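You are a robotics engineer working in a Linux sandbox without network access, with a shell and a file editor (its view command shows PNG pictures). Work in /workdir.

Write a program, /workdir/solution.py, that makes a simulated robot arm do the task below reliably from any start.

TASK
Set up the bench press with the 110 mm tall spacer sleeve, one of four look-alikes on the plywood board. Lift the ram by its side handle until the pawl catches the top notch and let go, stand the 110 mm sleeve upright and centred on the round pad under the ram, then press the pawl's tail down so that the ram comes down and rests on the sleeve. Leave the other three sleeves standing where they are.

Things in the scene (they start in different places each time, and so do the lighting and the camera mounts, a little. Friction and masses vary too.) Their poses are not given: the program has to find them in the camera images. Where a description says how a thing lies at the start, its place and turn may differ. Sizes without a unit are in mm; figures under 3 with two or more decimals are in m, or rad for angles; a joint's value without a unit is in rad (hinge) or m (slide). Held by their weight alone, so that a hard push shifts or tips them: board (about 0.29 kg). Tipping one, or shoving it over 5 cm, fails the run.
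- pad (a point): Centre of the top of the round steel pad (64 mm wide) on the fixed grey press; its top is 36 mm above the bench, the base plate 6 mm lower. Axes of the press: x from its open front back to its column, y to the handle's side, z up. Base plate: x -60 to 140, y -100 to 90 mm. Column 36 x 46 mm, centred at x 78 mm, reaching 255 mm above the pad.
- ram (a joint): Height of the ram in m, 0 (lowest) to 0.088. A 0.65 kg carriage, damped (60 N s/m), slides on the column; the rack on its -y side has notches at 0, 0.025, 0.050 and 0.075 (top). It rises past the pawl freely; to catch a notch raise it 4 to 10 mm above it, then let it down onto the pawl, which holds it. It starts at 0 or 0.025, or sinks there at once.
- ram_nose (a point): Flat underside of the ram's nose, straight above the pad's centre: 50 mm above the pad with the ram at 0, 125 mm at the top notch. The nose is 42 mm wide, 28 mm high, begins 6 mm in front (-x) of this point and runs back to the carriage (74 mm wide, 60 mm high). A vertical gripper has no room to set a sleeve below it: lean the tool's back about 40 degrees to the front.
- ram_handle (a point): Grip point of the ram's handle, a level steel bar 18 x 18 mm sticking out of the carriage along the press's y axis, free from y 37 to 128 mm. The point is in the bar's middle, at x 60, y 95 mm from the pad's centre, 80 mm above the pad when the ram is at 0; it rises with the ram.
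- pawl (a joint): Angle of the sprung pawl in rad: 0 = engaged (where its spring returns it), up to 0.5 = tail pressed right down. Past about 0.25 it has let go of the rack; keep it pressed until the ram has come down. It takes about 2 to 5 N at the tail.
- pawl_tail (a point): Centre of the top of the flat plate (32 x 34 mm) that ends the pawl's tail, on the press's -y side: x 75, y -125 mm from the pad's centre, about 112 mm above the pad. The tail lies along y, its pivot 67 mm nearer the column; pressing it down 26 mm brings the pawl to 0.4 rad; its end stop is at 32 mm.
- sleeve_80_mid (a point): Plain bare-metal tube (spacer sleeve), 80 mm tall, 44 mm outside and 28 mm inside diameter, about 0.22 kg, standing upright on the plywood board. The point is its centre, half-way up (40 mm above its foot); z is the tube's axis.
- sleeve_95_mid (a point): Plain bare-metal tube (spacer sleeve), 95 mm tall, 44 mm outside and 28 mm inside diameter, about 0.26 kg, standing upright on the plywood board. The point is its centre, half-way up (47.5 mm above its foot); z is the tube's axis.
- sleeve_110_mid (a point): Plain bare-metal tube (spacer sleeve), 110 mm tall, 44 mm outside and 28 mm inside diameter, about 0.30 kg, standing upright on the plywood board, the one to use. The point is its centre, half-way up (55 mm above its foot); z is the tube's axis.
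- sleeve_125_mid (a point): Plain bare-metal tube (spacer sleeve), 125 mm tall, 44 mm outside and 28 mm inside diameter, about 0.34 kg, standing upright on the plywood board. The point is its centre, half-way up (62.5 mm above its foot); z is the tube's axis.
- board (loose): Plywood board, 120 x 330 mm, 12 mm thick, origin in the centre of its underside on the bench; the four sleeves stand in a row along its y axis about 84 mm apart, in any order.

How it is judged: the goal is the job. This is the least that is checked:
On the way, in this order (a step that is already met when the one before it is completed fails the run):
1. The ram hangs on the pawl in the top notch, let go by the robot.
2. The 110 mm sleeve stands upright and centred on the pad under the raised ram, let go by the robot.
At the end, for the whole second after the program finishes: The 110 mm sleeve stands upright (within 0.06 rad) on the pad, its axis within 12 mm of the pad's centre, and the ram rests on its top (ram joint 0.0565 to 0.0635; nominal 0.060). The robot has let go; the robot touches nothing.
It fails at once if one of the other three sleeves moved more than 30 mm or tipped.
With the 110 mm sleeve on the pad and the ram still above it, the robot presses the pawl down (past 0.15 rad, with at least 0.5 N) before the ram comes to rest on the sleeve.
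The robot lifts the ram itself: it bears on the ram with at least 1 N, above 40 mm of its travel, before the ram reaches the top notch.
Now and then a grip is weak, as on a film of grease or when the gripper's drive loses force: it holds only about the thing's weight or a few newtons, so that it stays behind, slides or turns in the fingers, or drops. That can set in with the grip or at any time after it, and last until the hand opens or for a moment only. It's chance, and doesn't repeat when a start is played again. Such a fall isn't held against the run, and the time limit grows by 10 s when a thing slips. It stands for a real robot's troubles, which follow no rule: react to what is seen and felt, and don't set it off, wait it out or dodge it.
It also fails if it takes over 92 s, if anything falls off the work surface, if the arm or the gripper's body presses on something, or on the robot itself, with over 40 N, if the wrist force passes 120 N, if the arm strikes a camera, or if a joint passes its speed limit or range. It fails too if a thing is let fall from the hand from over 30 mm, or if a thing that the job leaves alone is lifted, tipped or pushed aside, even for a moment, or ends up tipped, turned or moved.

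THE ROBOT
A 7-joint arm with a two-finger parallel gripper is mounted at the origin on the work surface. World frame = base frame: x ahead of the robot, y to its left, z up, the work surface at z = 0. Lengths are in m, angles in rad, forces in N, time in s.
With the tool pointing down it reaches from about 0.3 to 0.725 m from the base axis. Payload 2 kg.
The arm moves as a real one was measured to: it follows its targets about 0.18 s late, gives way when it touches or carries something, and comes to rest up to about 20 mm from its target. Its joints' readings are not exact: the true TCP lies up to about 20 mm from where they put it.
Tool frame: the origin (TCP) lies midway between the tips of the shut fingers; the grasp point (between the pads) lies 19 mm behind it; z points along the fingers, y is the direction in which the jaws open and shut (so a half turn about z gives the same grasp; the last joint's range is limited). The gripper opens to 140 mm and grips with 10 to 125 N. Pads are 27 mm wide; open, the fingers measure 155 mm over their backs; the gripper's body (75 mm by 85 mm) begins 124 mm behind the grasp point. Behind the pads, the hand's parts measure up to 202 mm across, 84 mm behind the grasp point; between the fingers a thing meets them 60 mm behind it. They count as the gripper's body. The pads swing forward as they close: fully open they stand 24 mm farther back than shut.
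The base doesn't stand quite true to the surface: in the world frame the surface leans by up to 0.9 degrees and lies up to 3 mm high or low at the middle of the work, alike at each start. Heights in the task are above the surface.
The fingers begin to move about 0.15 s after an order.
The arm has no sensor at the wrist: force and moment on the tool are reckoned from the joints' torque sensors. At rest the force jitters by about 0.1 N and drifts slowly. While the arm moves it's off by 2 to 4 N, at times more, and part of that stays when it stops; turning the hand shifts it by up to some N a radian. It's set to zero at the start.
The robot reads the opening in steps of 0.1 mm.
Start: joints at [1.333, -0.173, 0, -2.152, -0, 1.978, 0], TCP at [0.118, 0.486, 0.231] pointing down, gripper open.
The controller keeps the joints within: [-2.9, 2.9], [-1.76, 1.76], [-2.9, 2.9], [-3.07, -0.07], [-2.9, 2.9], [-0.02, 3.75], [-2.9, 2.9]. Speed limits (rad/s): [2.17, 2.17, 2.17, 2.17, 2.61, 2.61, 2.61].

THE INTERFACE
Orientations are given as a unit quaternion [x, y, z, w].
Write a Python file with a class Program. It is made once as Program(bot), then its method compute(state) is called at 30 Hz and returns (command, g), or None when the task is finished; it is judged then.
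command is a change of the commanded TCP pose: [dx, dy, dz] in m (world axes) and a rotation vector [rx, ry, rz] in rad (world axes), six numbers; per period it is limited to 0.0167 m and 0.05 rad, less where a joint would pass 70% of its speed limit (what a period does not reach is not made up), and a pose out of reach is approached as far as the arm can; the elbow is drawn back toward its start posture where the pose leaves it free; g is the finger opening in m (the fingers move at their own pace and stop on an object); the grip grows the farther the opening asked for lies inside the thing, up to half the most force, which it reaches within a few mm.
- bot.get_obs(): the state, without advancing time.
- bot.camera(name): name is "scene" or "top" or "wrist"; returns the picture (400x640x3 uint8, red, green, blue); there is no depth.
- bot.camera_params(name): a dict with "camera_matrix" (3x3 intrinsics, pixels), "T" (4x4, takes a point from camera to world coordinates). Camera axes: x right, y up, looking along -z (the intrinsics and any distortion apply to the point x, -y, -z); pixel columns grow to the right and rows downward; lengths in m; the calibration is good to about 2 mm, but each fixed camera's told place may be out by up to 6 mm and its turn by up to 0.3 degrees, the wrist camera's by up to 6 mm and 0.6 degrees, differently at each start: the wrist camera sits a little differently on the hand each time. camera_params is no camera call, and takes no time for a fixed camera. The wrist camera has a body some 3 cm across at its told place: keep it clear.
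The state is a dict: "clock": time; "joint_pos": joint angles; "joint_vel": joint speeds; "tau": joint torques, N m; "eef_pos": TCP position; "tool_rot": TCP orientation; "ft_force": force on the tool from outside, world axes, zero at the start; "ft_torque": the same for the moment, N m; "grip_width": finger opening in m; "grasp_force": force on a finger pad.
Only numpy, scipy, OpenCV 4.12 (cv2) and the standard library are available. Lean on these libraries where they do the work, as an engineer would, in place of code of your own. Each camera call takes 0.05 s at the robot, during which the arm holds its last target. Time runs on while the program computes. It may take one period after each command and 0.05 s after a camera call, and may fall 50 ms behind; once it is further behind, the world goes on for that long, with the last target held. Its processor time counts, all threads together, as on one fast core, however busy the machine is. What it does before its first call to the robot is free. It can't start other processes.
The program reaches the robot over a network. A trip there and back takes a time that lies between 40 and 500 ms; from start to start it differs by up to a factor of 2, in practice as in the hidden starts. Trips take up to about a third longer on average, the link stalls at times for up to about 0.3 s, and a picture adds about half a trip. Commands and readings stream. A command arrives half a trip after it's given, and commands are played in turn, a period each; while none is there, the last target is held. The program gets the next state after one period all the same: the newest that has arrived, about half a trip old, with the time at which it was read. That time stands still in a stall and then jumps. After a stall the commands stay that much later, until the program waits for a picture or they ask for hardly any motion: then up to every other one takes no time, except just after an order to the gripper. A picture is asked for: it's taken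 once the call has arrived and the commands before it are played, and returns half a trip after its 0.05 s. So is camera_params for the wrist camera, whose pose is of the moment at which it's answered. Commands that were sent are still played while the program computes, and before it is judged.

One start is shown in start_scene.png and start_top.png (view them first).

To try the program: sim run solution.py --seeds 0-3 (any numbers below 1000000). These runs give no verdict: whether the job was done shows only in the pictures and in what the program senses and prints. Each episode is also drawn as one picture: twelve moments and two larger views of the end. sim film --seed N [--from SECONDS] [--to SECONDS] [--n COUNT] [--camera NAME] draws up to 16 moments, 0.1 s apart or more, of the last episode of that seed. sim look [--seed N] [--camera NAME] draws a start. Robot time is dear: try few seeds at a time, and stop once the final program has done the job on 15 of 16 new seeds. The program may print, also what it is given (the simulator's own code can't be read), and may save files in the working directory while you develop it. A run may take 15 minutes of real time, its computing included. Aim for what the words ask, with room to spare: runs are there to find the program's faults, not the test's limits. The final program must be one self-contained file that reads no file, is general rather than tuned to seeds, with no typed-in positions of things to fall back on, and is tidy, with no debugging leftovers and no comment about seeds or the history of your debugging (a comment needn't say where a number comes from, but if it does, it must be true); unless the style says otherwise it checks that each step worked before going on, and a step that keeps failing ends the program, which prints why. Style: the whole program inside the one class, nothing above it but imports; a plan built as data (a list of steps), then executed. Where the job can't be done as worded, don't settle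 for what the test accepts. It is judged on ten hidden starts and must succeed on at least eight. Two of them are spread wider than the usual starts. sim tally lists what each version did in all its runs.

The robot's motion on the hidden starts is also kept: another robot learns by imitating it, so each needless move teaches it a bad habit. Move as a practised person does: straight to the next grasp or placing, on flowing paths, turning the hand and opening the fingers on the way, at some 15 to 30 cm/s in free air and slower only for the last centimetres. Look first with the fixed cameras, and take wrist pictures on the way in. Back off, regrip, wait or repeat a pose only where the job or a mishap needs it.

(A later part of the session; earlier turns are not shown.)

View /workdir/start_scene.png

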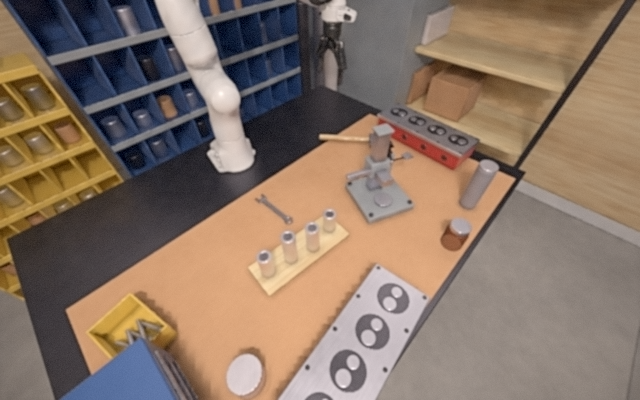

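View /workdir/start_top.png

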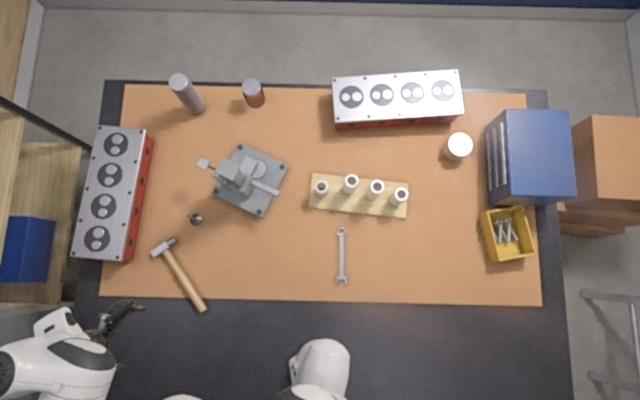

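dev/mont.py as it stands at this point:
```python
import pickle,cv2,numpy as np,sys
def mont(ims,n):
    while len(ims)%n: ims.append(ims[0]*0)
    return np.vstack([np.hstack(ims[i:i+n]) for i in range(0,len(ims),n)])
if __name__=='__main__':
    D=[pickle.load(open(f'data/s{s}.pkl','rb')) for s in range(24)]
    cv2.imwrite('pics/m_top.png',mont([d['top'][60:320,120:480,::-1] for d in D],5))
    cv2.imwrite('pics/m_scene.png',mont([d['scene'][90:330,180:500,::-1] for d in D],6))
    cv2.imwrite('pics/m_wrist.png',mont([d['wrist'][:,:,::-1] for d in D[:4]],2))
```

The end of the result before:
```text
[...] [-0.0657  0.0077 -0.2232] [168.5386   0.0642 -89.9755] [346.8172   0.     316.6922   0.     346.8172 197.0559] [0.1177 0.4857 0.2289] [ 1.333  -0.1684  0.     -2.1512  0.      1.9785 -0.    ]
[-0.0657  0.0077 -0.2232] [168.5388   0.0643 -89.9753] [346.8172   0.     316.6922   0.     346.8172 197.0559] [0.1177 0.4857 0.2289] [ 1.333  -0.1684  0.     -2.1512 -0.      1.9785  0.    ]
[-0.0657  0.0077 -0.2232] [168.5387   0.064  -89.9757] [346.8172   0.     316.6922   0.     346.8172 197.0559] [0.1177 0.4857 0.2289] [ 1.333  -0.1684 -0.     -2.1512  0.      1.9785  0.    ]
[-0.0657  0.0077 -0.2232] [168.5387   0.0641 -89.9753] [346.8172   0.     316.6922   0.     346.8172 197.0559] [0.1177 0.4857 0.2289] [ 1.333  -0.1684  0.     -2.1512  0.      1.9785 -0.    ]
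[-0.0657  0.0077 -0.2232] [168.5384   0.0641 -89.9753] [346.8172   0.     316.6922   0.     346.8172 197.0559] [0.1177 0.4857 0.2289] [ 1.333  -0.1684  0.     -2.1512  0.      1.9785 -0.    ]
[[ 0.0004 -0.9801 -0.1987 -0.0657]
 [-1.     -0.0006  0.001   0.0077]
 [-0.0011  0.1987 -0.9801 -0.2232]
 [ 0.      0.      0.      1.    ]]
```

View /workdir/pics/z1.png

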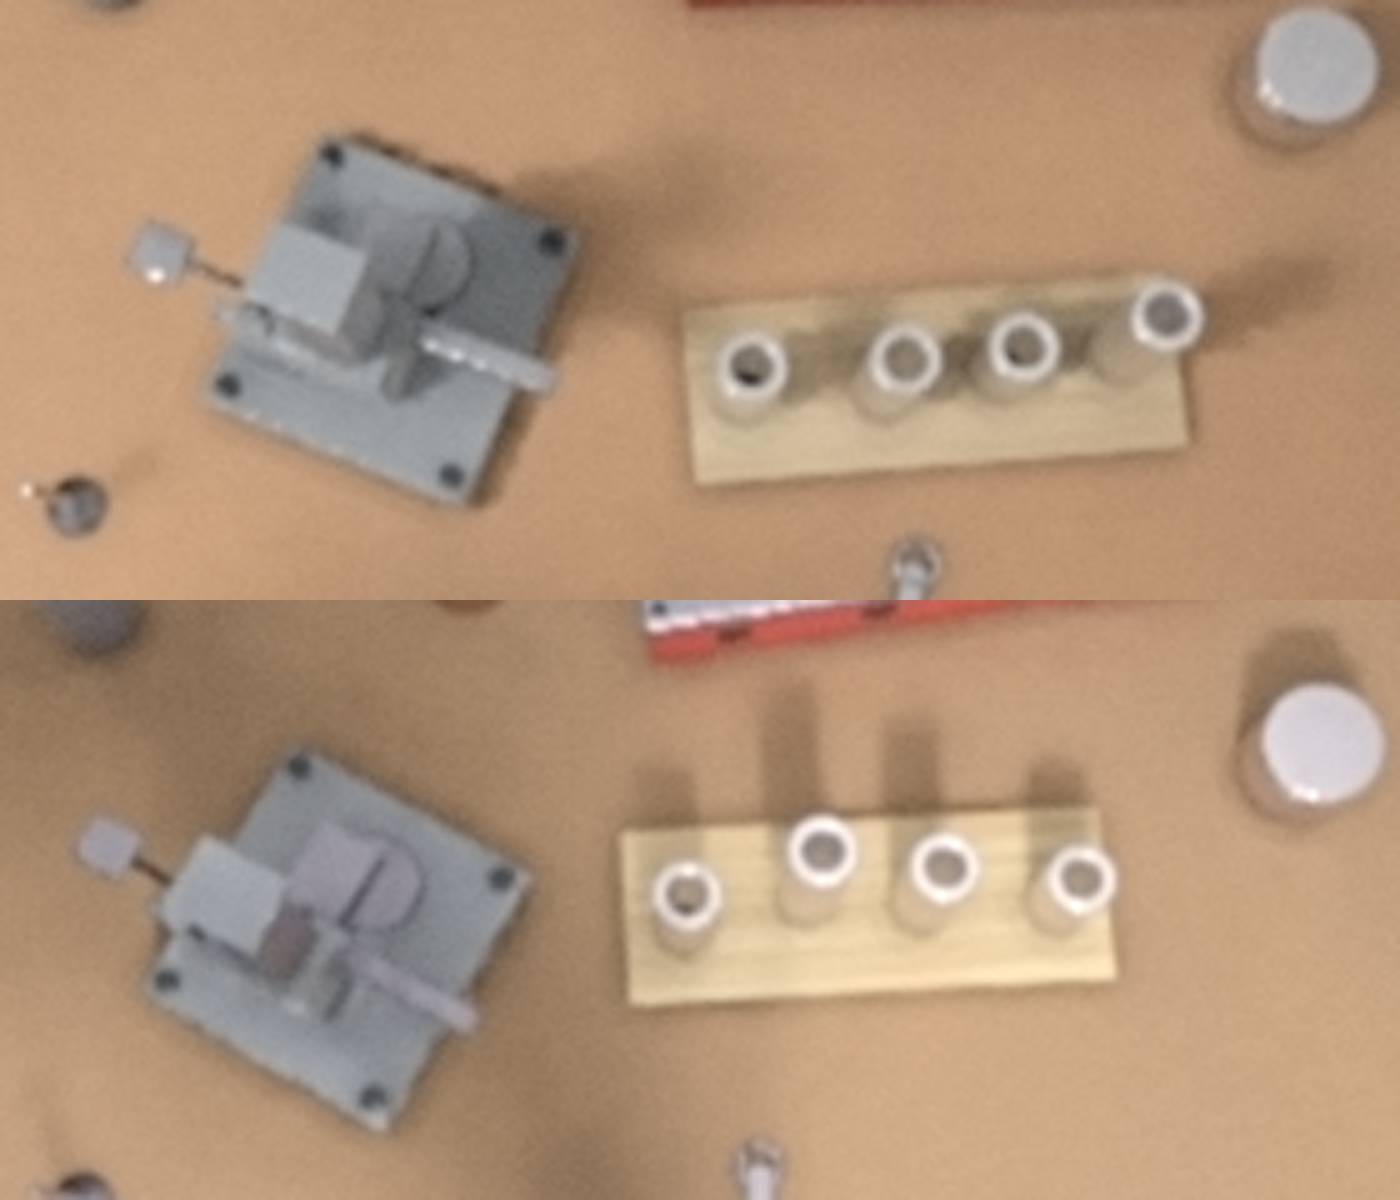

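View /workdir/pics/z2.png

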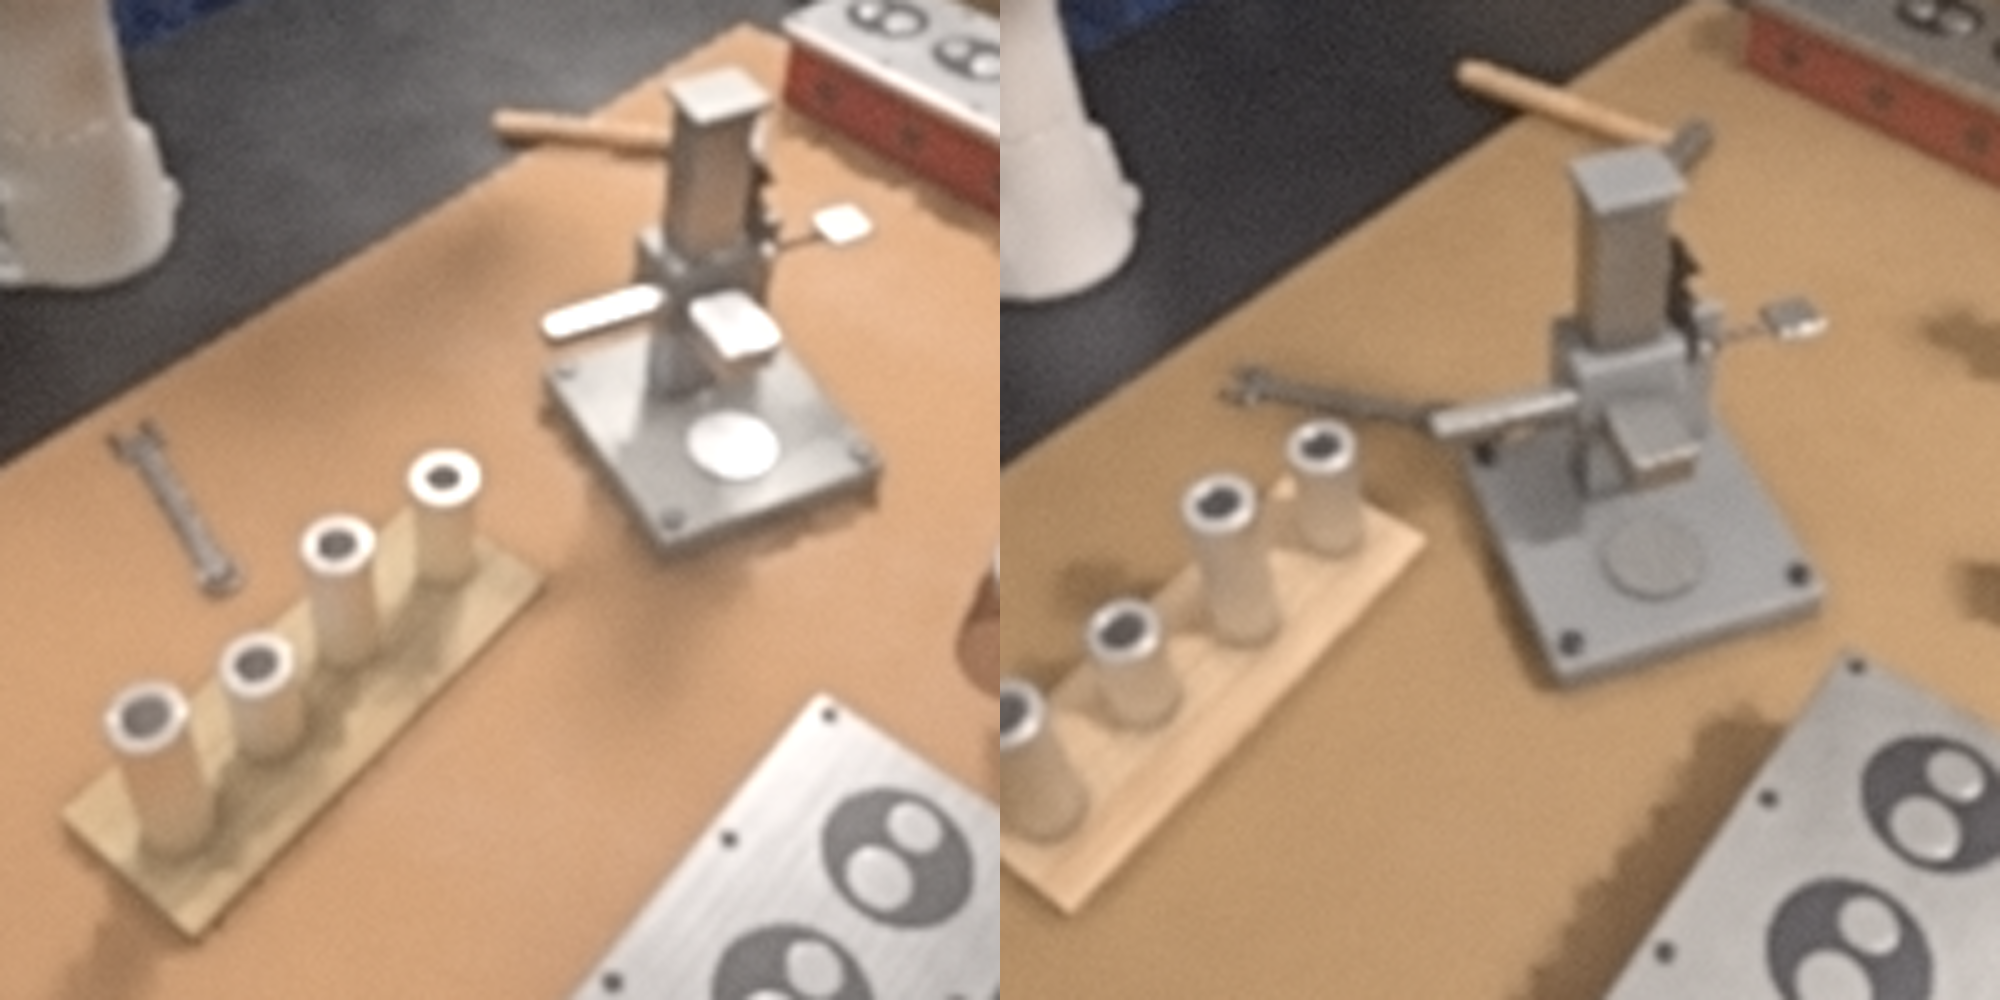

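```bash
cd /workdir; cat > dev/coarse.py <<'E'
import pickle,cv2,numpy as np,sys,time
from mont import mont
np.set_printoptions(precision=3,suppress=True,linewidth=160)
D=[pickle.load(open(f'data/s{s}.pkl','rb')) for s in range(24)]
def ortho(img,p,z,res=0.003,x0=0.2,y0=-0.6,nx=220,ny=400):
    P=p['camera_matrix']@np.diag([1,-1,-1])@np.linalg.inv(p['T'])[:3]
    H=P@np.array([[res,0,x0],[0,res,y0],[0,0,z],[0,0,1]])
    return cv2.warpPerspective(img,H,(nx,ny),flags=cv2.INTER_LINEAR|cv2.WARP_INVERSE_MAP)
def sat(img):
    f=img.astype(np.float32); return (f[...,0]-f[...,2])/(f[...,0]+f[...,2]+10)
if __name__=='__main__':
    ims=[]
    for d in D[:8]:
        for c in ('top','scene'):
            ims.append(ortho(np.clip(sat(d[c])*700+50,0,255).astype(np.uint8),d[c+'_p'],0.03))
    cv2.imwrite('pics/a.png',mont(ims,8))
    ims=[]
    for d in D[:24]:
        ims.append(ortho(d['top'][...,::-1].copy(),d['top_p'],0.03,0.001,0.33,0.03,350,350))
    cv2.imwrite('pics/b.png',mont(ims,6))
E
python3 dev/coarse.py
cat > dev/kin.py <<'E'
import numpy as np
from scipy.spatial.transform import Rotation as R
A=[0,0,0,.0825,-.0825,0,.088];Dd=[.333,0,.316,0,.384,0,0];AL=np.array([0,-1,1,1,-1,1,1])*np.pi/2
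def frames(q):
    T=np.eye(4);o=[]
    for a,d,al,t in zip(A,Dd,AL,q):
        c,s,ca,sa=np.cos(t),np.sin(t),np.cos(al),np.sin(al)
        T=T@np.array([[c,-s,0,a],[s*ca,c*ca,-sa,-sa*d],[s*sa,c*sa,ca,ca*d],[0,0,0,1]]);o.append(T)
    return o
if __name__=='__main__':
    import pickle
    st=pickle.load(open('data/s0.pkl','rb'))['state']
    H=np.eye(4);H[:3,:3]=R.from_quat(st['tool_rot']).as_matrix();H[:3,3]=st['eef_pos']
    print((np.linalg.inv(frames(st['joint_pos'])[-1])@H).round(4))
E
python3 dev/kin.py
```

View /workdir/pics/a.png

View /workdir/pics/b.png

```text
[[ 1.      0.      0.     -0.    ]
 [-0.      1.     -0.     -0.    ]
 [ 0.      0.      1.      0.3509]
 [ 0.      0.      0.      1.    ]]
```

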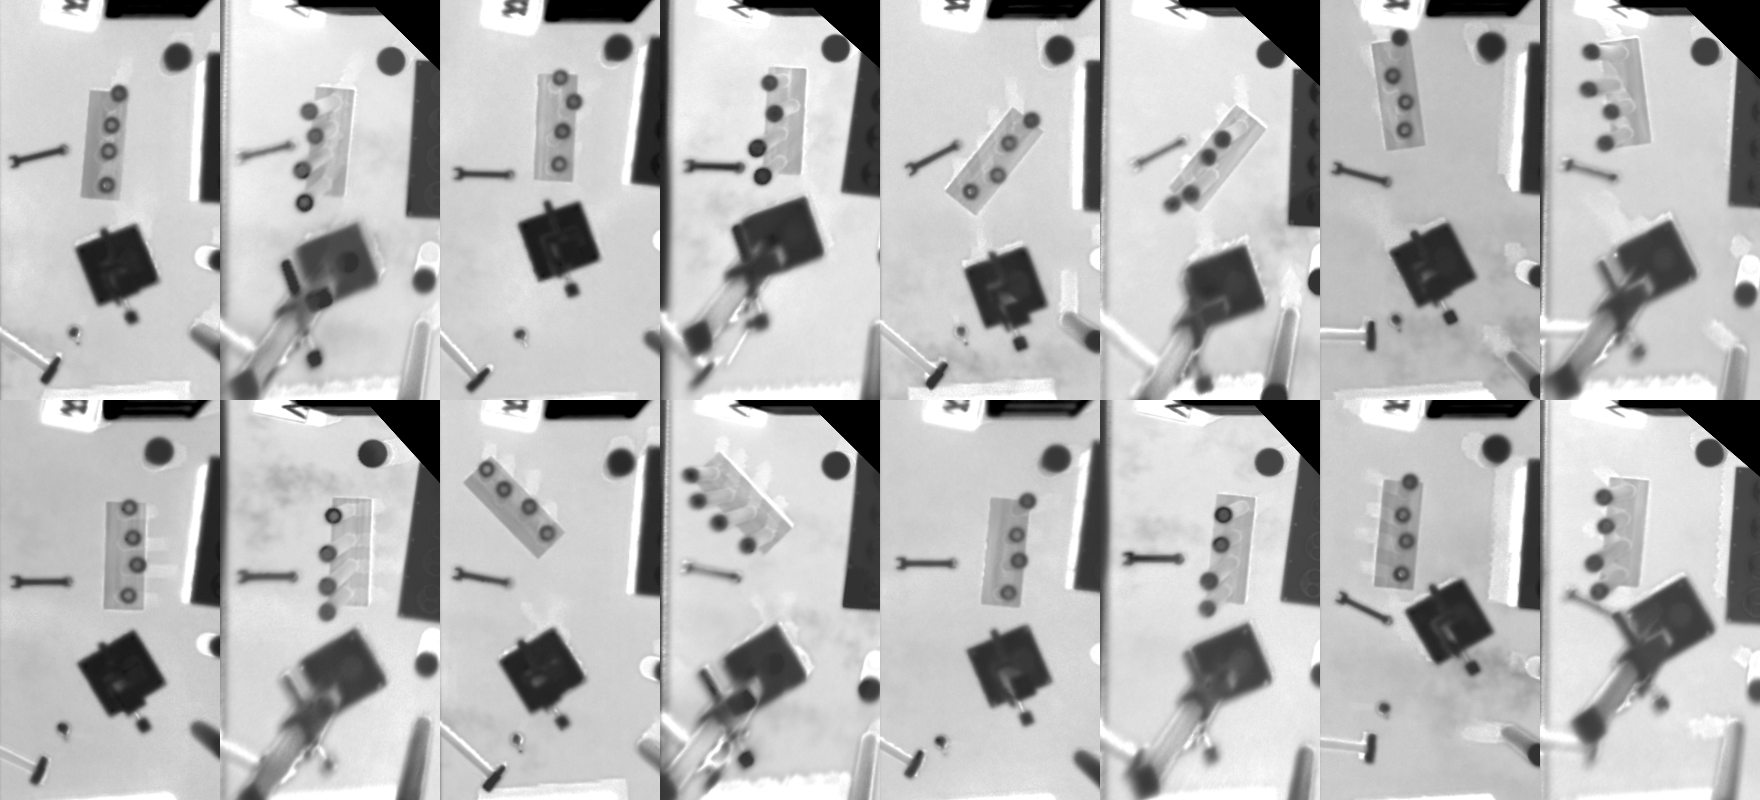

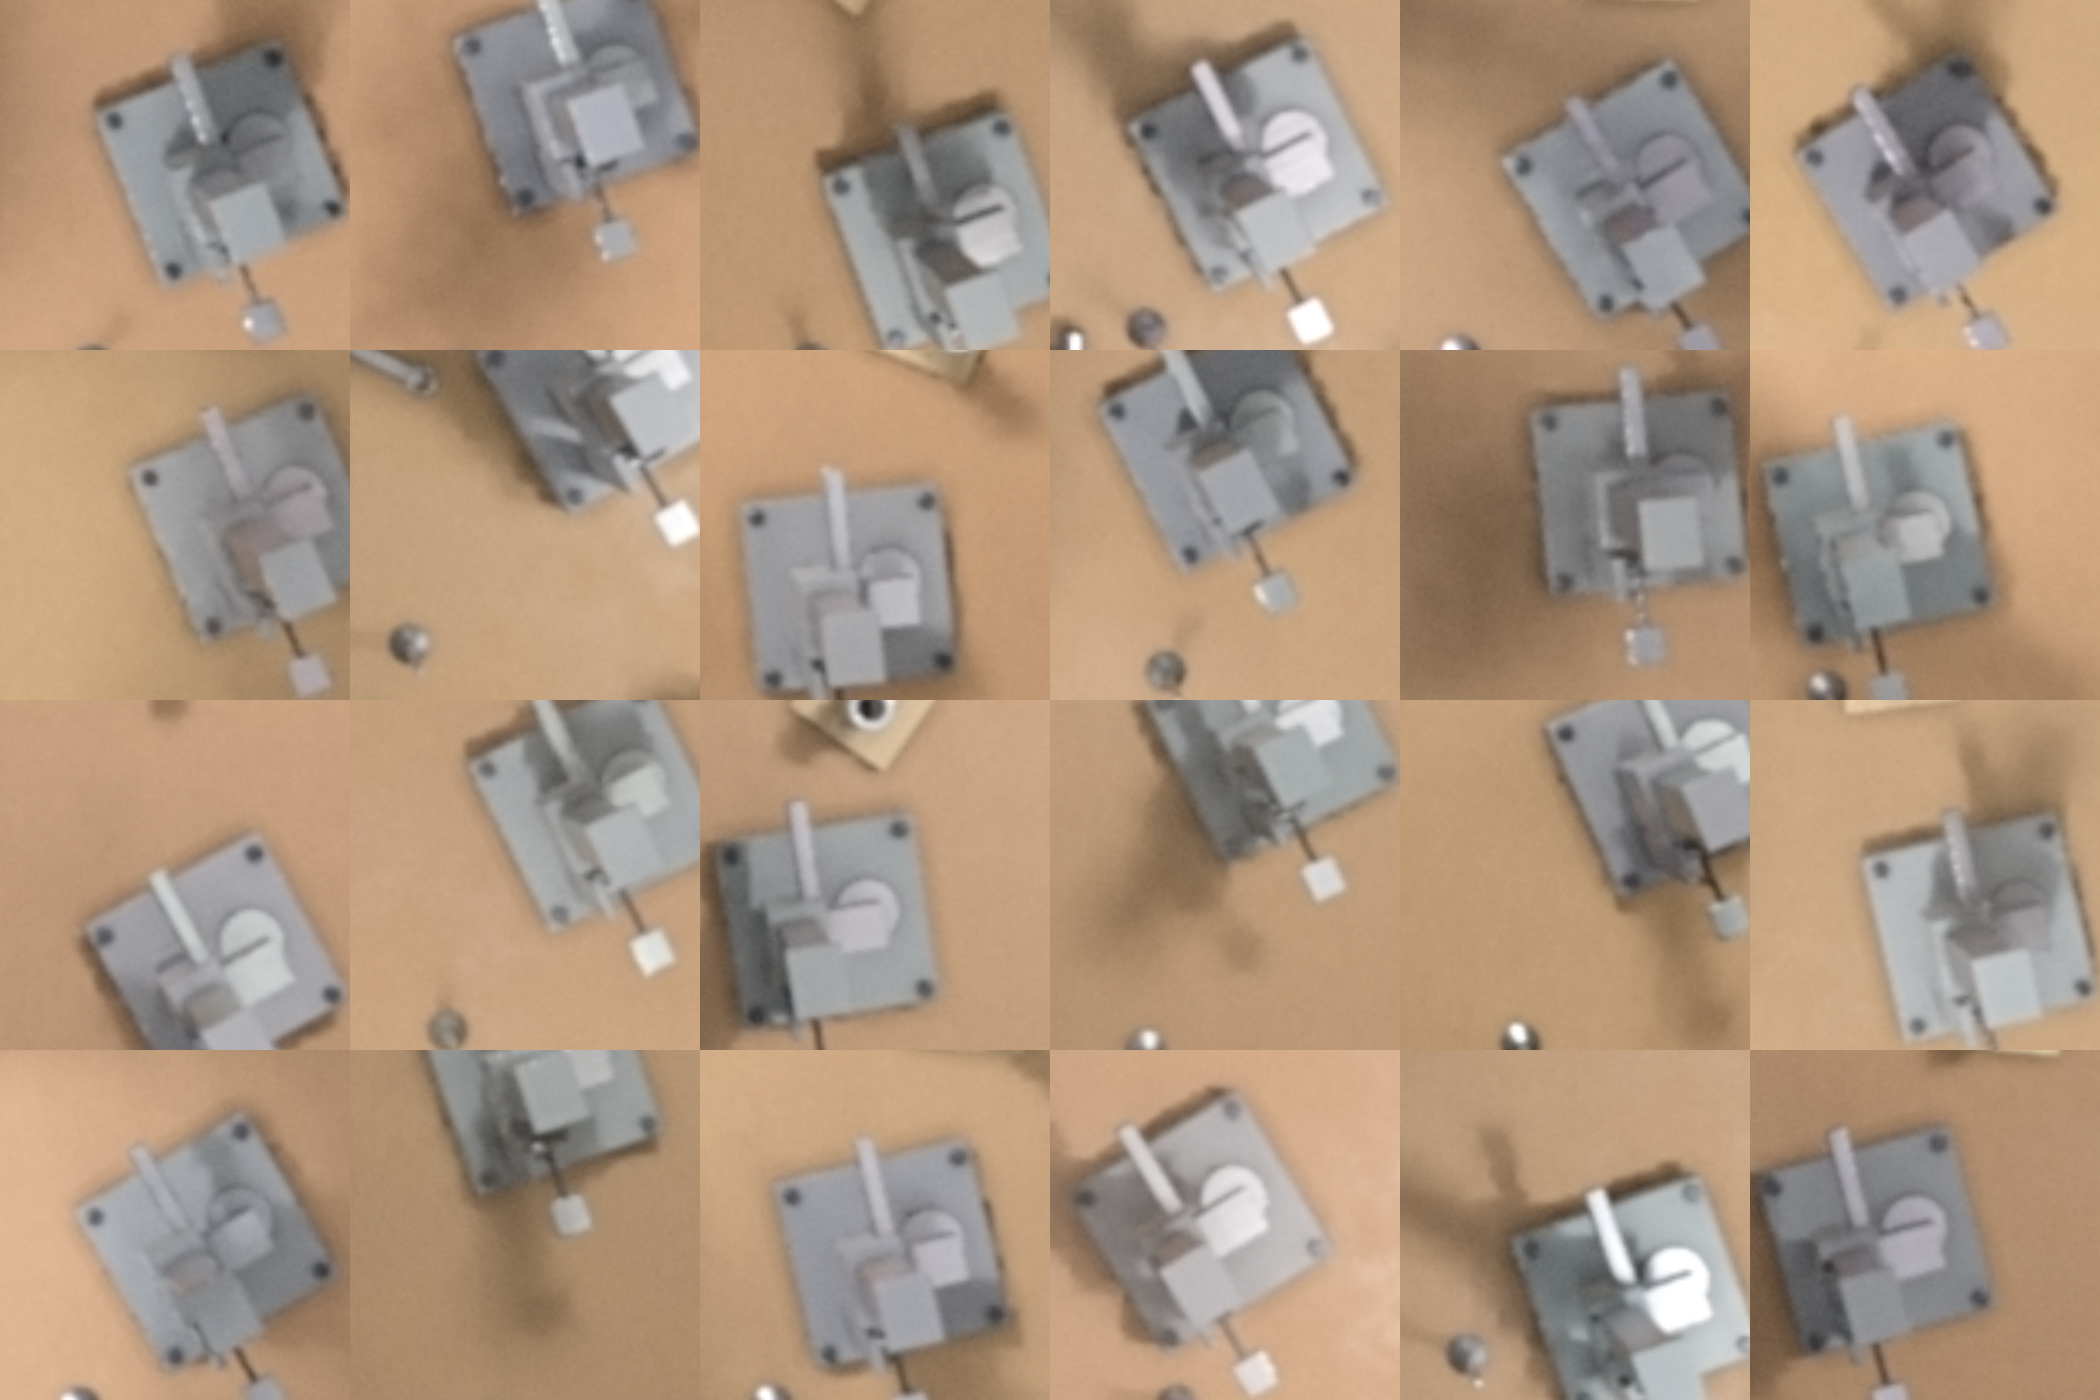

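```bash
cd /workdir; cat > dev/per.py <<'E'
import itertools
import cv2
import numpy as np
from scipy import ndimage
from scipy.spatial.transform import Rotation

class Per:
    BOARD_TOP=0.012; HEIGHTS=(0.080,0.095,0.110,0.125); PITCH=0.084; PAD_TOP=0.036
    AREA=(0.2,-0.65,0.9,0.6)
    # centre, size (mm), moves with ram
    PARTS={'base':((-60,140),(-100,90),(-36,-6),0),
           'column':((60,96),(-23,23),(-6,247),0),
           'cap':((54,102),(-29,29),(247,255),0),
           'nose':((-6,46),(-21,21),(50,78),1),
           'carriage':((46,110),(-37,37),(50,110),1),
           'handle':((51,69),(37,128),(71,89),1),
           'tail':((59,91),(-142,-108),(107,112),0)}
    @staticmethod
    def pose(rot,pos):
        T=np.eye(4);T[:3,:3]=rot;T[:3,3]=pos;return T
    @staticmethod
    def apply(T,p): return p@T[:3,:3].T+T[:3,3]
    def view(self,img,K,T):
        f=img.astype(np.float32)
        warm=(f[...,0]-f[...,2])/(f[...,0]+f[...,2]+10)
        light=np.log(f.mean(2)+15)
        return dict(warm=warm,light=light,K=K,T=T,img=img)
    @staticmethod
    def matrix(view): return view['K']@np.diag([1,-1,-1])@np.linalg.inv(view['T'])[:3]
    def project(self,view,p):
        P=self.matrix(view);h=p@P[:,:3].T+P[:,3];return h[...,:2]/np.maximum(h[...,2:],1e-3)
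    @staticmethod
    def sample(img,uv):
        flat=uv.reshape(-1,uv.shape[-2] if uv.ndim>1 else 1,2).astype(np.float32)
        return cv2.remap(img,flat,None,cv2.INTER_LINEAR,borderMode=cv2.BORDER_REPLICATE).reshape(uv.shape[:-1]+img.shape[2:])
    def plan_view(self,view,ch,z,area,res):
        H=self.matrix(view)@np.array([[res,0,area[0]],[0,res,area[1]],[0,0,z],[0,0,1]])
        size=(round((area[2]-area[0])/res),round((area[3]-area[1])/res))
        return cv2.warpPerspective(view[ch],H,size,flags=cv2.INTER_LINEAR|cv2.WARP_INVERSE_MAP,borderMode=cv2.BORDER_REPLICATE)
    def ring_map(self,view,z,area,res=0.002):
        n=round(0.032/res); r=np.hypot(*np.mgrid[-n:n+1,-n:n+1])*res
        hole,rim,around=[(m/m.sum()).astype(np.float32) for m in (r<0.011,(r>0.015)&(r<0.021),(r>0.025)&(r<0.032))]
        grey=cv2.filter2D(self.plan_view(view,'warm',z,area,res),-1,around-rim)
        bright=cv2.filter2D(self.plan_view(view,'light',z,area,res),-1,rim-hole)
        return np.sqrt(np.maximum(grey,0)*np.maximum(bright,0))
    def find_sleeves(self,top,scene):
        res=0.002;tops=self.BOARD_TOP+np.array(self.HEIGHTS);z0=tops.mean();org=np.array(self.AREA[:2])
        m=self.ring_map(top,z0,self.AREA)
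        ij=np.argwhere((m==ndimage.maximum_filter(m,21))&(m>0.03))
        ij=ij[np.argsort(-m[tuple(ij.T)])[:10]];sc=m[tuple(ij.T)];xy=org+ij[:,::-1]*res
        best=None
        for four in itertools.combinations(range(len(xy)),4):
            four=np.array(four);c=xy[four]-xy[four].mean(0);ax=np.linalg.svd(c)[2];c=c@ax.T;o=np.argsort(c[:,0])
            if np.abs(np.diff(c[o,0])-self.PITCH).max()<0.03 and np.abs(c[:,1]).max()<0.025 and (best is None or sc[four].sum()>sc[best].sum()): best=four[o]
        eye=top['T'][:3,3]
        rays=np.c_[xy[best],np.full(4,z0)]-eye
        cand=eye+rays[:,None]*((tops-eye[2])/rays[:,2:])[...,None]   # sleeve,height,3
        area=(*(xy[best].min(0)-0.08),*(xy[best].max(0)+0.08))
        shifts=np.mgrid[-10:11,-10:11].reshape(2,-1).T
        fit=np.stack([self.sample(self.ring_map(scene,z,area),(cand[:,k,None,:2]-area[:2])/res+shifts) for k,z in enumerate(tops)],1)
        rank=sorted(((fit[range(4),p].sum(0).max(),p,shifts[fit[range(4),p].sum(0).argmax()]) for p in itertools.permutations(range(4))),key=lambda t:-t[0])
        p=rank[0][1]; alt=next(r for r in rank if r[1].index(2)!=p.index(2))
        out=cand[range(4),p]
        c=out[:,:2]-out[:,:2].mean(0);ax=np.linalg.svd(c)[2];c=c@ax.T
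        print(sc[best].round(2),np.delete(sc,best)[:1].round(2),p,'%.2f %.2f'%(rank[0][0],alt[0]),rank[0][2]*2,np.diff(c[:,0]).round(3),c[:,1].round(3),out[p.index(2)],'%.2f'%np.hypot(*out[p.index(2),:2]),np.degrees(np.arctan(ax[1,1]/ax[1,0])).round())
        return out[np.argsort(p)]
    def rough_press(self,top,scene):
        res=0.005;z=self.PAD_TOP-0.006
        warm=self.plan_view(top,'warm',z,self.AREA,res)
        mat=np.percentile(warm,65)
        grey=np.clip(1-warm/mat,0,1).astype(np.float32)
        g=np.mgrid[-36:37,-36:37][::-1].transpose(1,2,0)*res
        best=(-1,)
        for yaw in np.radians(np.arange(0,90,5)):
            d=(np.abs(g@Rotation.from_euler('z',yaw).as_matrix()[:2,:2])).max(-1)-0.0975
            i,o=d<0,(d>0.005)&(d<0.03)
            s=cv2.filter2D(grey,-1,(i/i.sum()-o/o.sum()).astype(np.float32))
            _,v,_,at=cv2.minMaxLoc(s)
            best=max(best,(v,yaw,at))
        v,yaw,at=best
        marks=np.array([[75,-125,112],[78,0,255],[60,120,100]])/1000
        opts=[]
        for k in range(4):
            rot=Rotation.from_euler('z',yaw+k*np.pi/2).as_matrix()
            T=self.pose(rot,[*(np.array(self.AREA[:2])+np.array(at)*res),self.PAD_TOP]-rot@[0.04,-0.005,0])
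            opts.append((sum(np.clip(self.sample(cv2.blur(w['warm'],(3,3)),self.project(w,self.apply(T,marks))),0,mat).sum() for w in (top,scene)),k,T))
        opts.sort()
        print('%.2f'%v,[round(float(o[0]),2) for o in opts],opts[0][2][:2,3],np.degrees(yaw+opts[0][1]*np.pi/2).round())
        return opts[0][2]
if __name__=='__main__':
    import pickle,time
    np.set_printoptions(precision=3,suppress=True,linewidth=200)
    P=Per();out={}
    for s in range(24):
        d=pickle.load(open(f'data/s{s}.pkl','rb'));t=time.time()
        v=[P.view(d[c],d[c+'_p']['camera_matrix'],d[c+'_p']['T']) for c in ('top','scene')]
        print(s,end=' ');out[s]=P.find_sleeves(*v),P.rough_press(*v)
    print(time.time()-t);pickle.dump(out,open('data/rough.pk','wb'))
E
python3 dev/per.py
```

```text
0 [0.21 0.17 0.2  0.22] [0.2] (1, 2, 0, 3) 0.92 0.74 [ 2 -2] [-0.092 -0.078 -0.08 ] [-0.003  0.005 -0.001 -0.001] [ 0.506 -0.135  0.122] 0.52 7.0
0.86 [0.24, 0.87, 1.0, 1.33] [0.586 0.177] 160.0
1 [0.16 0.2  0.22 0.17] [0.19] (1, 3, 2, 0) 1.31 1.04 [ 14 -12] [-0.087 -0.087 -0.075] [ 0.003  0.006 -0.023  0.014] [ 0.576 -0.27   0.122] 0.64 4.0
0.89 [0.19, 0.76, 1.16, 1.25] [0.591 0.102] 160.0
2 [0.26 0.18 0.16 0.22] [0.32] (0, 2, 1, 3) 0.90 0.68 [-4 -2] [0.079 0.093 0.078] [ 0.01  -0.018  0.007  0.001] [ 0.532 -0.07   0.122] 0.54 37.0
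0.80 [0.24, 0.85, 0.93, 1.26] [0.616 0.247] 160.0
3 [0.21 0.21 0.19 0.28] [0.21] (1, 0, 2, 3) 0.98 0.77 [8 2] [-0.081 -0.07  -0.097] [-0.     0.012 -0.02   0.008] [ 0.409 -0.346  0.122] 0.54 -6.0
0.86 [0.32, 0.71, 0.78, 1.17] [0.574 0.174] 155.0
4 [0.18 0.18 0.21 0.17] [0.15] (0, 2, 3, 1) 0.94 0.73 [ 2 -2] [0.09  0.077 0.084] [ 0.004  0.    -0.011  0.007] [ 0.574 -0.175  0.122] 0.60 0.0
0.88 [0.36, 0.75, 0.91, 1.25] [0.597 0.196] 150.0
5 [0.21 0.19 0.19 0.18] [0.25] (0, 2, 3, 1) 0.92 0.70 [10 -6] [0.081 0.085 0.087] [ 0.003 -0.007  0.005 -0.001] [ 0.383 -0.308  0.122] 0.49 -43.0
0.86 [0.28, 0.82, 1.02, 1.28] [0.537 0.186] 150.0
6 [0.14 0.17 0.15 0.21] [0.13] (1, 3, 0, 2) 1.00 0.76 [ 2 -4] [0.09  0.078 0.09 ] [ 0.001 -0.004  0.004 -0.001] [ 0.614 -0.274  0.122] 0.67 11.0
0.82 [0.37, 0.86, 1.07, 1.35] [0.624 0.179] 155.0
7 [0.19 0.19 0.15 0.23] [0.22] (2, 0, 3, 1) 0.95 0.71 [4 0] [0.086 0.08  0.088] [ 0.003 -0.006  0.004 -0.001] [ 0.453 -0.328  0.122] 0.56 4.0
0.83 [0.23, 0.73, 1.08, 1.14] [0.622 0.041] 150.0
8 [0.19 0.22 0.2  0.18] [0.2] (3, 0, 1, 2) 0.67 0.53 [12 -4] [0.083 0.088 0.071] [ 0.002 -0.    -0.005  0.004] [ 0.652 -0.216  0.122] 0.69 23.0
0.88 [0.2, 0.93, 1.06, 1.26] [0.519 0.257] 175.0
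9 [0.23 0.18 0.18 0.21] [0.24] (2, 1, 3, 0) 0.95 0.71 [-2 -4] [-0.083 -0.079 -0.089] [-0.     0.     0.001 -0.001] [ 0.526 -0.391  0.122] 0.66 2.0
0.87 [0.25, 0.79, 0.86, 1.19] [0.539 0.104] 155.0
10 [0.16 0.18 0.16 0.16] [0.23] (0, 1, 2, 3) 0.95 0.73 [12 -2] [-0.08  -0.08  -0.084] [-0.     0.01  -0.018  0.009] [ 0.433 -0.246  0.122] 0.50 0.0
0.85 [0.22, 0.77, 1.13, 1.3] [0.609 0.167] 175.0
11 [0.17 0.17 0.16 0.16] [0.19] (1, 0, 2, 3) 1.09 0.84 [ 10 -10] [0.078 0.078 0.091] [ 0.005 -0.009  0.002  0.001] [ 0.505 -0.179  0.122] 0.54 -13.0
0.89 [0.43, 0.81, 0.91, 1.33] [0.497 0.2  ] 165.0
12 [0.27 0.18 0.16 0.23] [0.15] (3, 1, 2, 0) 0.88 0.66 [ 12 -10] [0.082 0.092 0.076] [ 0.004 -0.001 -0.012  0.008] [ 0.532 -0.123  0.122] 0.55 1.0
0.86 [0.37, 0.73, 1.02, 1.12] [0.577 0.266] 150.0
13 [0.23 0.21 0.24 0.24] [0.25] (2, 3, 0, 1) 0.90 0.71 [ 0 -8] [0.074 0.082 0.08 ] [ 0.007 -0.005 -0.011  0.009] [ 0.401 -0.373  0.122] 0.55 -6.0
0.84 [0.22, 0.76, 0.99, 1.25] [0.614 0.114] 155.0
14 [0.31 0.25 0.27 0.29] [0.28] (0, 2, 3, 1) 0.72 0.54 [ 0 -2] [0.088 0.082 0.084] [ 0.009 -0.014  0.001  0.005] [ 0.558 -0.024  0.122] 0.56 34.0
0.89 [0.34, 0.81, 0.87, 1.24] [0.494 0.238] 170.0
15 [0.25 0.24 0.26 0.23] [0.19] (1, 3, 2, 0) 1.03 0.84 [ 4 -4] [-0.081 -0.085 -0.082] [ 0.001  0.009 -0.021  0.011] [ 0.638 -0.195  0.122] 0.67 -5.0
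0.80 [0.35, 0.72, 0.96, 1.06] [0.584 0.044] 155.0
16 [0.26 0.21 0.24 0.22] [0.27] (1, 2, 3, 0) 0.97 0.73 [16  4] [0.084 0.081 0.083] [ 0.001 -0.002  0.001  0.   ] [ 0.512 -0.145  0.122] 0.53 30.0
0.86 [0.46, 0.8, 1.15, 1.27] [0.639 0.079] 155.0
17 [0.22 0.18 0.19 0.2 ] [0.17] (0, 2, 1, 3) 1.03 0.79 [14 -6] [-0.074 -0.093 -0.086] [-0.01   0.015 -0.002 -0.003] [ 0.491 -0.079  0.122] 0.50 -8.0
0.84 [0.28, 0.73, 0.96, 1.05] [0.597 0.245] 165.0
18 [0.21 0.21 0.21 0.14] [0.16] (1, 3, 2, 0) 1.03 0.84 [ 8 -4] [0.087 0.08  0.084] [ 0.003 -0.008  0.005 -0.001] [ 0.636 -0.139  0.122] 0.65 -1.0
0.87 [0.46, 0.8, 0.88, 1.25] [0.567 0.201] 150.0
19 [0.26 0.24 0.2  0.2 ] [0.22] (1, 2, 0, 3) 0.86 0.67 [-2 -8] [0.079 0.091 0.081] [ 0.009 -0.017  0.009 -0.001] [ 0.604 -0.288  0.122] 0.67 -2.0
0.82 [0.31, 0.83, 0.93, 1.06] [0.556 0.037] 160.0
20 [0.21 0.2  0.18 0.16] [0.17] (3, 2, 1, 0) 0.90 0.67 [ 4 -2] [0.073 0.093 0.087] [ 0.002 -0.007  0.007 -0.003] [ 0.624 -0.083  0.122] 0.63 3.0
0.88 [0.24, 0.76, 0.91, 1.29] [0.557 0.22 ] 165.0
21 [0.17 0.14 0.14 0.16] [0.2] (3, 2, 1, 0) 1.08 0.85 [-4 -6] [0.079 0.087 0.085] [ 0.006 -0.007 -0.003  0.004] [ 0.618 -0.22   0.122] 0.66 -29.0
0.76 [0.38, 0.79, 1.02, 1.17] [0.512 0.176] 150.0
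22 [0.25 0.16 0.18 0.19] [0.22] (0, 3, 1, 2) 0.91 0.72 [6 0] [0.086 0.081 0.082] [ 0.    -0.005  0.01  -0.005] [ 0.455 -0.294  0.122] 0.54 -13.0
0.80 [0.24, 0.72, 0.88, 0.98] [0.601 0.257] 160.0
23 [0.24 0.23 0.23 0.3 ] [0.24] (2, 1, 0, 3) 0.74 0.55 [2 0] [0.078 0.083 0.086] [ 0.004 -0.005 -0.003  0.003] [ 0.596 -0.014  0.122] 0.60 1.0
0.89 [0.35, 0.84, 0.94, 1.15] [0.492 0.205] 165.0
0.08855128288269043
```

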